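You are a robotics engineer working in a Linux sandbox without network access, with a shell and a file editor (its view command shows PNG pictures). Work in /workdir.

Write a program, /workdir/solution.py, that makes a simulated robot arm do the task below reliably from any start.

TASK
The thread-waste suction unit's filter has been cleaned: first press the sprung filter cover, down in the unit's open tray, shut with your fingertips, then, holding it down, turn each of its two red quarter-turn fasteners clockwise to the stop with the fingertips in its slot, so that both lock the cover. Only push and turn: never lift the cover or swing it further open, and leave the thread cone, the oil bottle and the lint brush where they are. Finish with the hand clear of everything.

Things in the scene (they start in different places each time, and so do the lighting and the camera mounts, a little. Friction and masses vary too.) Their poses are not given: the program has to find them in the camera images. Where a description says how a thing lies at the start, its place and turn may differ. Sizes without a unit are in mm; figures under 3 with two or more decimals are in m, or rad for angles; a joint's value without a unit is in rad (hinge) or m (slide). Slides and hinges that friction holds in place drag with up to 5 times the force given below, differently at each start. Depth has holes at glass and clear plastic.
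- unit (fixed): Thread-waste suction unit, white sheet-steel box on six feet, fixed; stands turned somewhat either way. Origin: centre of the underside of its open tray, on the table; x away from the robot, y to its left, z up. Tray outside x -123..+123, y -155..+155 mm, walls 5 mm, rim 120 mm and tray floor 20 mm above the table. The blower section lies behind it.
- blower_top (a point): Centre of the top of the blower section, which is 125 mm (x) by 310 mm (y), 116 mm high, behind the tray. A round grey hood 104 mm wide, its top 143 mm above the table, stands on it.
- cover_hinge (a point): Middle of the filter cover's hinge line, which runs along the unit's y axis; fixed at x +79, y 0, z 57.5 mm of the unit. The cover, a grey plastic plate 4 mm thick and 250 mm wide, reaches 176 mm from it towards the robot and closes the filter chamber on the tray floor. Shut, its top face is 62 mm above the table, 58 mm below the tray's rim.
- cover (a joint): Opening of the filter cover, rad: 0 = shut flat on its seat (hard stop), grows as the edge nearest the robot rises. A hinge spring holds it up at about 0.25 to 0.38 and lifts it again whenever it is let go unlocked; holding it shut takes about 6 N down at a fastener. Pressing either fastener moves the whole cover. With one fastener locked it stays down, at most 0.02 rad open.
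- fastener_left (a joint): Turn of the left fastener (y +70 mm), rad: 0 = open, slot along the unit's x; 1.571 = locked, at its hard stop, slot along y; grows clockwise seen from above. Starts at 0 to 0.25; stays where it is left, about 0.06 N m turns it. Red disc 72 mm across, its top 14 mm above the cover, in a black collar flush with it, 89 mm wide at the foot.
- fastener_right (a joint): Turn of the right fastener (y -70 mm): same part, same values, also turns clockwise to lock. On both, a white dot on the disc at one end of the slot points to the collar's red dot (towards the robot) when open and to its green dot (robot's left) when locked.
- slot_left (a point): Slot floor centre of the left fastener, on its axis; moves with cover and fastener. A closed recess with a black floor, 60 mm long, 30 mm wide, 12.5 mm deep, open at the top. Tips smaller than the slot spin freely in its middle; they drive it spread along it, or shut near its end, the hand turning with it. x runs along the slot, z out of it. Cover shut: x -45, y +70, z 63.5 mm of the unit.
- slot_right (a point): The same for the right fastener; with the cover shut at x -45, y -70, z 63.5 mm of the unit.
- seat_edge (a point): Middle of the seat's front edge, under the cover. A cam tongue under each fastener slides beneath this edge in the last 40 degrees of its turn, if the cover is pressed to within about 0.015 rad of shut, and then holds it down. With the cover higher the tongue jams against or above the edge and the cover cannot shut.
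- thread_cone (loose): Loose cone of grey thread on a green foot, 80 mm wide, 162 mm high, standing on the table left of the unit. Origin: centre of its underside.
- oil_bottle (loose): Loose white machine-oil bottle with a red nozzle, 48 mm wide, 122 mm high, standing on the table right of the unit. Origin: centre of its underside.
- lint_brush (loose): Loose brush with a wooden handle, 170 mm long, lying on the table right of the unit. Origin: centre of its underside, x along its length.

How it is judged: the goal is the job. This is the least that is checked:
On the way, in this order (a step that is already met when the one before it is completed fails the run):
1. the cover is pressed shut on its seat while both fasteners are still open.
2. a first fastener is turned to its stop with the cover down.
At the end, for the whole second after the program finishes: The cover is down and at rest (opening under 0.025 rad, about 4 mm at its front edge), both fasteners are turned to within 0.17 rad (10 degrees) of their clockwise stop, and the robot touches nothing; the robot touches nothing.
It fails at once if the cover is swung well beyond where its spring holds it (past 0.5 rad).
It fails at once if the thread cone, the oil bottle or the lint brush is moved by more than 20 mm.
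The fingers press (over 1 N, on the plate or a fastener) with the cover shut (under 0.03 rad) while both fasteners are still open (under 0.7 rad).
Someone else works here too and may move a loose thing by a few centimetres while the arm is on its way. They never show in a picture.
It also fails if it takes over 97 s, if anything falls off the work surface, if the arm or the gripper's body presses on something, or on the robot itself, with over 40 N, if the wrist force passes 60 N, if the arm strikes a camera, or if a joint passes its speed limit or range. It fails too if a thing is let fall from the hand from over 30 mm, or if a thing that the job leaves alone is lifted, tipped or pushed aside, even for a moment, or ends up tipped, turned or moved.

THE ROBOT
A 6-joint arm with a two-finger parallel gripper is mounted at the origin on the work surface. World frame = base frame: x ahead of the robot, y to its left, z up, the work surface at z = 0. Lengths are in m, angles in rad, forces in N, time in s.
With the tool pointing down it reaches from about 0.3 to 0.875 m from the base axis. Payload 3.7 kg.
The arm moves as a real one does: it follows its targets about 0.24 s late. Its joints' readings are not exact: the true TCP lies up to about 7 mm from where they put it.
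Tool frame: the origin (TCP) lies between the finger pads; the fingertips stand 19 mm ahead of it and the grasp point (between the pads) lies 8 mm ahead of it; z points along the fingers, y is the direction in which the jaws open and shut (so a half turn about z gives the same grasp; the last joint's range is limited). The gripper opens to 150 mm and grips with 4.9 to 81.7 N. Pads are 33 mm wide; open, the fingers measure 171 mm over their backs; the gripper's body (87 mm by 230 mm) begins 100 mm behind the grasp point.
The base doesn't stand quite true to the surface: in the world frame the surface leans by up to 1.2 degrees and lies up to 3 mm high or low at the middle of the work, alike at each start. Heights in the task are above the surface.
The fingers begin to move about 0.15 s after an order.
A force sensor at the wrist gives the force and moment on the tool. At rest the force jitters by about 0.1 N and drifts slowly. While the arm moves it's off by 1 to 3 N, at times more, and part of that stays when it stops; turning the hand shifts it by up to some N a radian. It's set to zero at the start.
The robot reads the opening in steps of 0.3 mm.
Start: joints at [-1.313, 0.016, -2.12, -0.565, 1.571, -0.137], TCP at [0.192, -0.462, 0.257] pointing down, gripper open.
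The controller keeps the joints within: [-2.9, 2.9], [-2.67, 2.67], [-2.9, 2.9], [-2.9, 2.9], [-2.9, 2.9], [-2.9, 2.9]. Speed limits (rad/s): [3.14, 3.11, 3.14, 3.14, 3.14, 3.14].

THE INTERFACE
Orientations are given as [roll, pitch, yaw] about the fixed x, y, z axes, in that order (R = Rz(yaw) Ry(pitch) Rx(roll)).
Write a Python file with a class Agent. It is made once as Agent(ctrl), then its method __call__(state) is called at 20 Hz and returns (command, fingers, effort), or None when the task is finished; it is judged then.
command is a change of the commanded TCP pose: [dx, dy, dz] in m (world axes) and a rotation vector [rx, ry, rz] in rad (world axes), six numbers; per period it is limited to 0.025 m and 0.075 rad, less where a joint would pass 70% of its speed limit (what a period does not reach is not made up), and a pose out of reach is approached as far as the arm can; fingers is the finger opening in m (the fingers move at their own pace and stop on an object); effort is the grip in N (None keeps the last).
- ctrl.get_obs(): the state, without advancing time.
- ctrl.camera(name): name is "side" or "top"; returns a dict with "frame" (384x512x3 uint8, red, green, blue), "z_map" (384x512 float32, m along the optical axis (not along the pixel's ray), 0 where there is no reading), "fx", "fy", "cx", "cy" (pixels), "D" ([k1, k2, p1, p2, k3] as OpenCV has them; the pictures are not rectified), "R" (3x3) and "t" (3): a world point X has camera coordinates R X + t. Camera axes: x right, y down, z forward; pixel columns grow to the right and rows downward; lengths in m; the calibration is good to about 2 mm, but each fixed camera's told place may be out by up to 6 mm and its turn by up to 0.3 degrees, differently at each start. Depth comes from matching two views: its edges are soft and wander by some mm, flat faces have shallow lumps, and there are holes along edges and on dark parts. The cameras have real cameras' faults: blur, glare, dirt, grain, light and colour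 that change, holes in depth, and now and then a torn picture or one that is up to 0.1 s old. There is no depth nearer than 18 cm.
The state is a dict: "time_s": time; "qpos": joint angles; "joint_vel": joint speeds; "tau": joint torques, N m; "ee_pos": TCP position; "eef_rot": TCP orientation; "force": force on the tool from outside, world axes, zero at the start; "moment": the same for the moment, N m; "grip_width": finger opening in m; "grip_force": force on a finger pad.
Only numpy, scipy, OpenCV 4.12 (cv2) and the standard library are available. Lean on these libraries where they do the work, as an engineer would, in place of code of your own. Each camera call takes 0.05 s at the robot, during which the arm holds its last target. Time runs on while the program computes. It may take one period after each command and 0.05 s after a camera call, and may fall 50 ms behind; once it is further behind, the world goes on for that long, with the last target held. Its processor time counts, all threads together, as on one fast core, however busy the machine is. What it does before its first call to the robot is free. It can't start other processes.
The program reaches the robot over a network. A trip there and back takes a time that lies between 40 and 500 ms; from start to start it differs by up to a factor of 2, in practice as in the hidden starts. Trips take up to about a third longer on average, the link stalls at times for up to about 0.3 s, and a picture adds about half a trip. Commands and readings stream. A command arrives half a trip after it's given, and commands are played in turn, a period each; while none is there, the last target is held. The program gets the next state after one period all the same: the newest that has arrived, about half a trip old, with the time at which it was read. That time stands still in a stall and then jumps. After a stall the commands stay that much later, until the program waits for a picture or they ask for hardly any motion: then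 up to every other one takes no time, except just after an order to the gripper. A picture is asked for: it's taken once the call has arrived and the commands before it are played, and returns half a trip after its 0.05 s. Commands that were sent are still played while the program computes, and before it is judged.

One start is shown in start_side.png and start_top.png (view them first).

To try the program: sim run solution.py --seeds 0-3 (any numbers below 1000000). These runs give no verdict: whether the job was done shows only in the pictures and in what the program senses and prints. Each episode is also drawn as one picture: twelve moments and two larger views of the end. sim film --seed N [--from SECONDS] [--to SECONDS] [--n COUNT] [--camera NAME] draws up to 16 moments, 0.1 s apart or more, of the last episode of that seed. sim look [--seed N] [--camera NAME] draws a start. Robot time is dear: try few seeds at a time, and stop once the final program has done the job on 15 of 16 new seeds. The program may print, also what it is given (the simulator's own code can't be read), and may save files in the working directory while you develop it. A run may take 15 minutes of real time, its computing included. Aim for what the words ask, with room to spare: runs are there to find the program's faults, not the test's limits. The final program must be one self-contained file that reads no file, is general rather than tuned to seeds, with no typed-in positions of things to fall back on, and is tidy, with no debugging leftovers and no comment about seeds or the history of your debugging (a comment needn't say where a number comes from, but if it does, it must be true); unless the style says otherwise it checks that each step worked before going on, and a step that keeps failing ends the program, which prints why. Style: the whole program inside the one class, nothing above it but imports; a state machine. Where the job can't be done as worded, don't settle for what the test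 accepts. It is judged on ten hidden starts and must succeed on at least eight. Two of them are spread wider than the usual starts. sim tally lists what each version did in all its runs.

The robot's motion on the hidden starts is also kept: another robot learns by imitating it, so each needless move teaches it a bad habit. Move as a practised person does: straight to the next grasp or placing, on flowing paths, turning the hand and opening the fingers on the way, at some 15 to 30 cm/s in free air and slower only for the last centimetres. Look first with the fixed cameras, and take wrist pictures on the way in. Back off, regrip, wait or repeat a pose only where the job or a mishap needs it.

View /workdir/start_side.png

View /workdir/start_top.png

```bash
cd /workdir; ls -la; sim --help; sim run --help; sim film --help; sim look --help; nproc; python3 -c "import cv2,scipy,numpy;print(cv2.__version__,scipy.__version__,numpy.__version__)"; python3 -c "import matplotlib"
```

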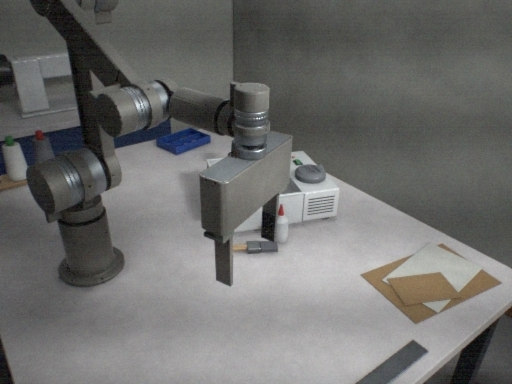

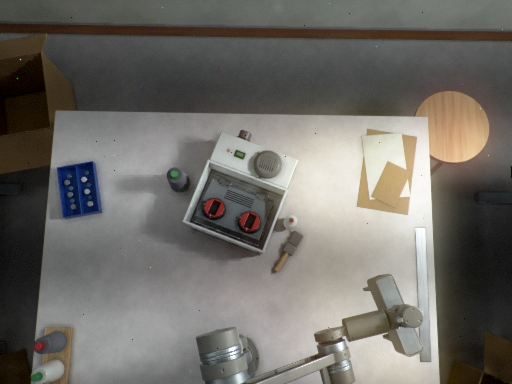

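```text
total 540
drwxr-xr-x  3 agent agent   4096 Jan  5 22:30 .
drwxr-xr-x 23 root  root    4096 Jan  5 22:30 ..
drwxr-xr-x  2 agent agent   4096 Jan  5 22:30 pics
-rw-r--r--  1 agent agent 275814 Jan  1  1970 start_side.png
-rw-r--r--  1 agent agent 260662 Jan  1  1970 start_top.png
usage: sim [-h] {run,look,film,tally} ...

positional arguments:
  {run,look,film,tally}

options:
  -h, --help            show this help message and exit
usage: sim run [-h] [--seeds SEEDS] [--film] program

positional arguments:
  program

options:
  -h, --help     show this help message and exit
  --seeds SEEDS
  --film
usage: sim film [-h] [--seed SEED] [--from START] [--to STOP] [--n N]
                [--camera CAMERA]

options:
  -h, --help       show this help message and exit
  --seed SEED
  --from START
  --to STOP
  --n N
  --camera CAMERA
usage: sim look [-h] [--seed SEED] [--camera CAMERA]

options:
  -h, --help       show this help message and exit
  --seed SEED
  --camera CAMERA
4
4.12.0 1.16.1 2.3.5
Traceback (most recent call last):
  File "<string>", line 1, in <module>
    import matplotlib
ModuleNotFoundError: No module named 'matplotlib'
```

```bash
cd /workdir; mkdir -p data; cat > probe.py <<'E'
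import numpy as np, pickle, os, time
class Agent:
    def __init__(s, ctrl): s.c=ctrl
    def __call__(s, st):
        d={'st':st,'top':[],'t':[]}
        for i in range(6):
            d['top'].append(s.c.camera('top')); d['t'].append(s.c.get_obs()['time_s'])
        d['side']=[s.c.camera('side')]
        n='data/p_%d.pkl'%int(abs(d['top'][0]['t'][0])*1e7)
        pickle.dump(d,open(n,'wb'))
        print(n,st,d['t'],{k:v for k,v in d['top'][0].items() if k not in('frame','z_map')},{k:v for k,v in d['side'][0].items() if k not in('frame','z_map')})
        return None
E
sim run probe.py --seeds 0-5; ls data pics
```

```text
seed 0: ran (3.89 s)
  peaks (forces smoothed over 0.04 s; joint_speed as a share of its limit): {'wrist_N': 0.02, 'joint_speed': 0.0}
  printed:
    data/p_499267.pkl {'time_s': 0.0, 'qpos': array([-1.31280431,  0.01621246, -2.12046435, -0.56427065,  1.57080361,
           -0.13681601]), 'joint_vel': array([ 0.00164607, -0.00387575, -0.00333598, -0.00339883, -0.00324139,
           -0.0004403 ]), 'tau': array([ -0.0540905 , -20.60969342,  16.93241977,  -4.83873262,
            -0.0208435 ,   0.0211722 ]), 'ee_pos': array([ 0.19219658, -0.46101759,  0.2568559 ]), 'eef_rot': array([-3.14136587e+00,  1.59379436e-03, -1.17598813e+00]), 'force': array([0., 0., 0.]), 'moment': array([-2.87080981e-05, -4.03932112e-04,  2.44342735e-04]), 'grip_force': 0.0, 'grip_width': 0.149894} [0.25, 0.6417, 1.0083, 1.3417, 1.7333, 2.0917] {'fx': 473.4933333333333, 'fy': 473.4933333333333, 'cx': 251.12666666666664, 'cy': 210.38, 'D': array([0.0107, 0.    , 0.    , 0.    , 0.    ]), 'R': array([[-0.00731221, -0.99989688, -0.0123598 ],
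           [-0.98522107,  0.00931905, -0.17103393],
           [ 0.17113147,  0.0109265 , -0.98518761]]), 't': array([-0.04992679,  0.55957687,  1.72466018])} {'fx': 428.85600000000005, 'fy': 428.85600000000005, 'cx': 255.5, 'cy': 191.5, 'D': array([0., 0., 0., 0., 0.]), 'R': array([[ 0.78314455, -0.62183906, -0.00089217],
           [-0.28276098, -0.35483083, -0.89114607],
           [ 0.55383286,  0.69814846, -0.45371565]]), 't': array([-0.4677741 ,  0.21614006,  1.16954505])}
seed 1: ran (3.73 s)
  peaks (forces smoothed over 0.04 s; joint_speed as a share of its limit): {'wrist_N': 0.02, 'joint_speed': 0.0}
  printed:
    data/p_274416.pkl {'time_s': 0.0, 'qpos': array([-1.31279671,  0.01621943, -2.12047495, -0.56427822,  1.57080576,
           -0.1367959 ]), 'joint_vel': array([-0.00086642, -0.00210463, -0.00280011, -0.00203792,  0.00375007,
            0.00272988]), 'tau': array([ -0.04251646, -20.6796816 ,  16.95883576,  -4.83080638,
             0.03813524,   0.04952544]), 'ee_pos': array([ 0.19219992, -0.46101331,  0.25684888]), 'eef_rot': array([-3.14136241e+00,  1.60341657e-03, -1.17600063e+00]), 'force': array([0., 0., 0.]), 'moment': array([0.0046818 , 0.00312102, 0.00176415]), 'grip_force': 0.0, 'grip_width': 0.149894} [0.2417, 0.6167, 0.9583, 1.2833, 1.6167, 2.0083] {'fx': 473.4933333333333, 'fy': 473.4933333333333, 'cx': 251.12666666666664, 'cy': 210.38, 'D': array([0.0107, 0.    , 0.    , 0.    , 0.    ]), 'R': array([[-0.02023274, -0.99964255, -0.01747605],
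           [-0.98429122,  0.02298231, -0.17505028],
           [ 0.17538934,  0.01365977, -0.98440438]]), 't': array([-0.02744169,  0.55307784,  1.7469782 ])} {'fx': 428.85600000000005, 'fy': 428.85600000000005, 'cx': 255.5, 'cy': 191.5, 'D': array([0., 0., 0., 0., 0.]), 'R': array([[ 0.77236457, -0.63435733, -0.03230706],
           [-0.31675319, -0.34057937, -0.88525313],
           [ 0.55056369,  0.69397152, -0.46398615]]), 't': array([-0.450064  ,  0.23764727,  1.16960338])}
seed 2: ran (3.44 s)
  peaks (forces smoothed over 0.04 s; joint_speed as a share of its limit): {'wrist_N': 0.02, 'joint_speed': 0.0}
  printed:
    data/p_620165.pkl {'time_s': 0.0, 'qpos': array([-1.31278647,  0.01621969, -2.12047006, -0.56427136,  1.57079749,
           -0.1367898 ]), 'joint_vel': array([-0.0013195 , -0.00437305,  0.00261291, -0.00057582,  0.00198959,
           -0.00311185]), 'tau': array([-5.38987655e-02, -2.07267284e+01,  1.69303340e+01, -4.83979662e+00,
           -1.60005582e-02, -3.86229837e-02]), 'ee_pos': array([ 0.19220266, -0.46101222,  0.25684968]), 'eef_rot': array([-3.14137032e+00,  1.60675477e-03, -1.17599650e+00]), 'force': array([0., 0., 0.]), 'moment': array([-7.18709858e-05,  6.80163670e-04,  5.12906970e-04]), 'grip_force': 0.0, 'grip_width': 0.149894} [0.2583, 0.5583, 0.875, 1.1667, 1.4583, 1.7417] {'fx': 473.4933333333333, 'fy': 473.4933333333333, 'cx': 251.12666666666664, 'cy': 210.38, 'D': array([0.0107, 0.    , 0.    , 0.    , 0.    ]), 'R': array([[ 0.01201077, -0.99990827,  0.00625984],
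           [-0.98465864, -0.01291698, -0.17401296],
           [ 0.17407786, -0.00407378, -0.98472347]]), 't': array([-0.06201652,  0.56152943,  1.75180395])} {'fx': 428.85600000000005, 'fy': 428.85600000000005, 'cx': 255.5, 'cy': 191.5, 'D': array([0., 0., 0., 0., 0.]), 'R': array([[ 7.69810636e-01, -6.38272020e-01,  6.42678132e-04],
           [-3.02335119e-01, -3.65528415e-01, -8.80330877e-01],
           [ 5.62125485e-01,  6.77493768e-01, -4.74359709e-01]]), 't': array([-0.47492981,  0.2315642 ,  1.17337464])}
seed 3: ran (3.77 s)
  peaks (forces smoothed over 0.04 s; joint_speed as a share of its limit): {'wrist_N': 0.02, 'joint_speed': 0.0}
  printed:
    data/p_424863.pkl {'time_s': 0.0, 'qpos': array([-1.31279385,  0.01621832, -2.12047766, -0.56427222,  1.57081599,
           -0.1367999 ]), 'joint_vel': array([-0.00191784, -0.00092977,  0.00070008,  0.00014742, -0.00092966,
           -0.00225864]), 'tau': array([-9.85698622e-02, -2.08057718e+01,  1.69183099e+01, -4.77991781e+00,
            9.18540370e-03, -7.83082274e-03]), 'ee_pos': array([ 0.1922031 , -0.46100948,  0.25684684]), 'eef_rot': array([-3.14135123e+00,  1.60954098e-03, -1.17599376e+00]), 'force': array([0., 0., 0.]), 'moment': array([-0.00368572,  0.00057729,  0.00280972]), 'grip_force': 0.0, 'grip_width': 0.149894} [0.2417, 0.6, 0.9833, 1.3, 1.6667, 2.0167] {'fx': 473.4933333333333, 'fy': 473.4933333333333, 'cx': 251.12666666666664, 'cy': 210.38, 'D': array([0.0107, 0.    , 0.    , 0.    , 0.    ]), 'R': array([[ 0.02314414, -0.99962084, -0.01491714],
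           [-0.98783133, -0.02057064, -0.15416259],
           [ 0.15379728,  0.01830358, -0.98793288]]), 't': array([-0.04248635,  0.53910639,  1.76037464])} {'fx': 428.85600000000005, 'fy': 428.85600000000005, 'cx': 255.5, 'cy': 191.5, 'D': array([0., 0., 0., 0., 0.]), 'R': array([[ 0.77262217, -0.63485795,  0.00321771],
           [-0.28520249, -0.35161066, -0.89164426],
           [ 0.56719883,  0.68798643, -0.45272526]]), 't': array([-0.45554562,  0.22274948,  1.15696201])}
seed 4: ran (3.73 s)
  peaks (forces smoothed over 0.04 s; joint_speed as a share of its limit): {'wrist_N': 0.02, 'joint_speed': 0.0}
  printed:
    data/p_376468.pkl {'time_s': 0.0, 'qpos': array([-1.31279491,  0.01621975, -2.12047221, -0.56426613,  1.57080734,
           -0.13680042]), 'joint_vel': array([-0.00056786, -0.00188474, -0.00073097, -0.00350848, -0.00188884,
            0.00042395]), 'tau': array([ -0.06320675, -20.76813981,  16.91807079,  -4.81863107,
            -0.06373235,  -0.02938358]), 'ee_pos': array([ 0.19220065, -0.46101099,  0.25684749]), 'eef_rot': array([-3.14135952e+00,  1.61277840e-03, -1.17599431e+00]), 'force': array([0., 0., 0.]), 'moment': array([ 0.00065382, -0.00122286,  0.00572238]), 'grip_force': 0.0, 'grip_width': 0.149894} [0.2667, 0.5917, 0.925, 1.2583, 1.6, 1.9833] {'fx': 473.4933333333333, 'fy': 473.4933333333333, 'cx': 251.12666666666664, 'cy': 210.38, 'D': array([0.0107, 0.    , 0.    , 0.    , 0.    ]), 'R': array([[ 0.0130814 , -0.99964961, -0.0230118 ],
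           [-0.98385578, -0.00875995, -0.1787486 ],
           [ 0.17848438,  0.02497857, -0.98362564]]), 't': array([-0.03764683,  0.56022179,  1.74630045])} {'fx': 428.85600000000005, 'fy': 428.85600000000005, 'cx': 255.5, 'cy': 191.5, 'D': array([0., 0., 0., 0., 0.]), 'R': array([[ 0.79925347, -0.60092799, -0.00891333],
           [-0.28912032, -0.37145265, -0.88228814],
           [ 0.52688076,  0.70774888, -0.47062531]]), 't': array([-0.45663705,  0.21635185,  1.20190042])}
seed 5: ran (4.72 s)
  peaks (forces smoothed over 0.04 s; joint_speed as a share of its limit): {'wrist_N': 0.02, 'joint_speed': 0.0}
  printed:
    data/p_433139.pkl {'time_s': 0.0, 'qpos': array([-1.31279327,  0.01621168, -2.12047419, -0.56428382,  1.57080879,
           -0.13680998]), 'joint_vel': array([ 0.00081649,  0.00108936, -0.00146885, -0.00512951,  0.00090786,
           -0.00049743]), 'tau': array([ -0.05792743, -20.86596065,  16.86461203,  -4.79403118,
            -0.07805729,   0.02467139]), 'ee_pos': array([ 0.19220275, -0.4610143 ,  0.25685427]), 'eef_rot': array([-3.14136131e+00,  1.58902297e-03, -1.17598312e+00]), 'force': array([0., 0., 0.]), 'moment': array([-0.00550716, -0.00193693, -0.00046984]), 'grip_force': 0.0, 'grip_width': 0.149894} [0.45, 0.9, 1.3417, 1.7917, 2.2833, 2.775] {'fx': 473.4933333333333, 'fy': 473.4933333333333, 'cx': 251.12666666666664, 'cy': 210.38, 'D': array([0.0107, 0.    , 0.    , 0.    , 0.    ]), 'R': array([[-1.59952175e-02, -9.99867721e-01, -2.94835383e-03],
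           [-9.85702001e-01,  1.62631414e-02, -1.67711288e-01],
           [ 1.67737053e-01,  2.23619746e-04, -9.85831746e-01]]), 't': array([-0.04331394,  0.54936099,  1.738582  ])} {'fx': 428.85600000000005, 'fy': 428.85600000000005, 'cx': 255.5, 'cy': 191.5, 'D': array([0., 0., 0., 0., 0.]), 'R': array([[ 0.76873213, -0.63869984, -0.03336799],
           [-0.30980762, -0.32622316, -0.89308325],
           [ 0.55952672,  0.69687945, -0.4486523 ]]), 't': array([-0.44244538,  0.25678294,  1.17669957])}
6 run
data:
p_274416.pkl
p_376468.pkl
p_424863.pkl
p_433139.pkl
p_499267.pkl
p_620165.pkl

pics:
```

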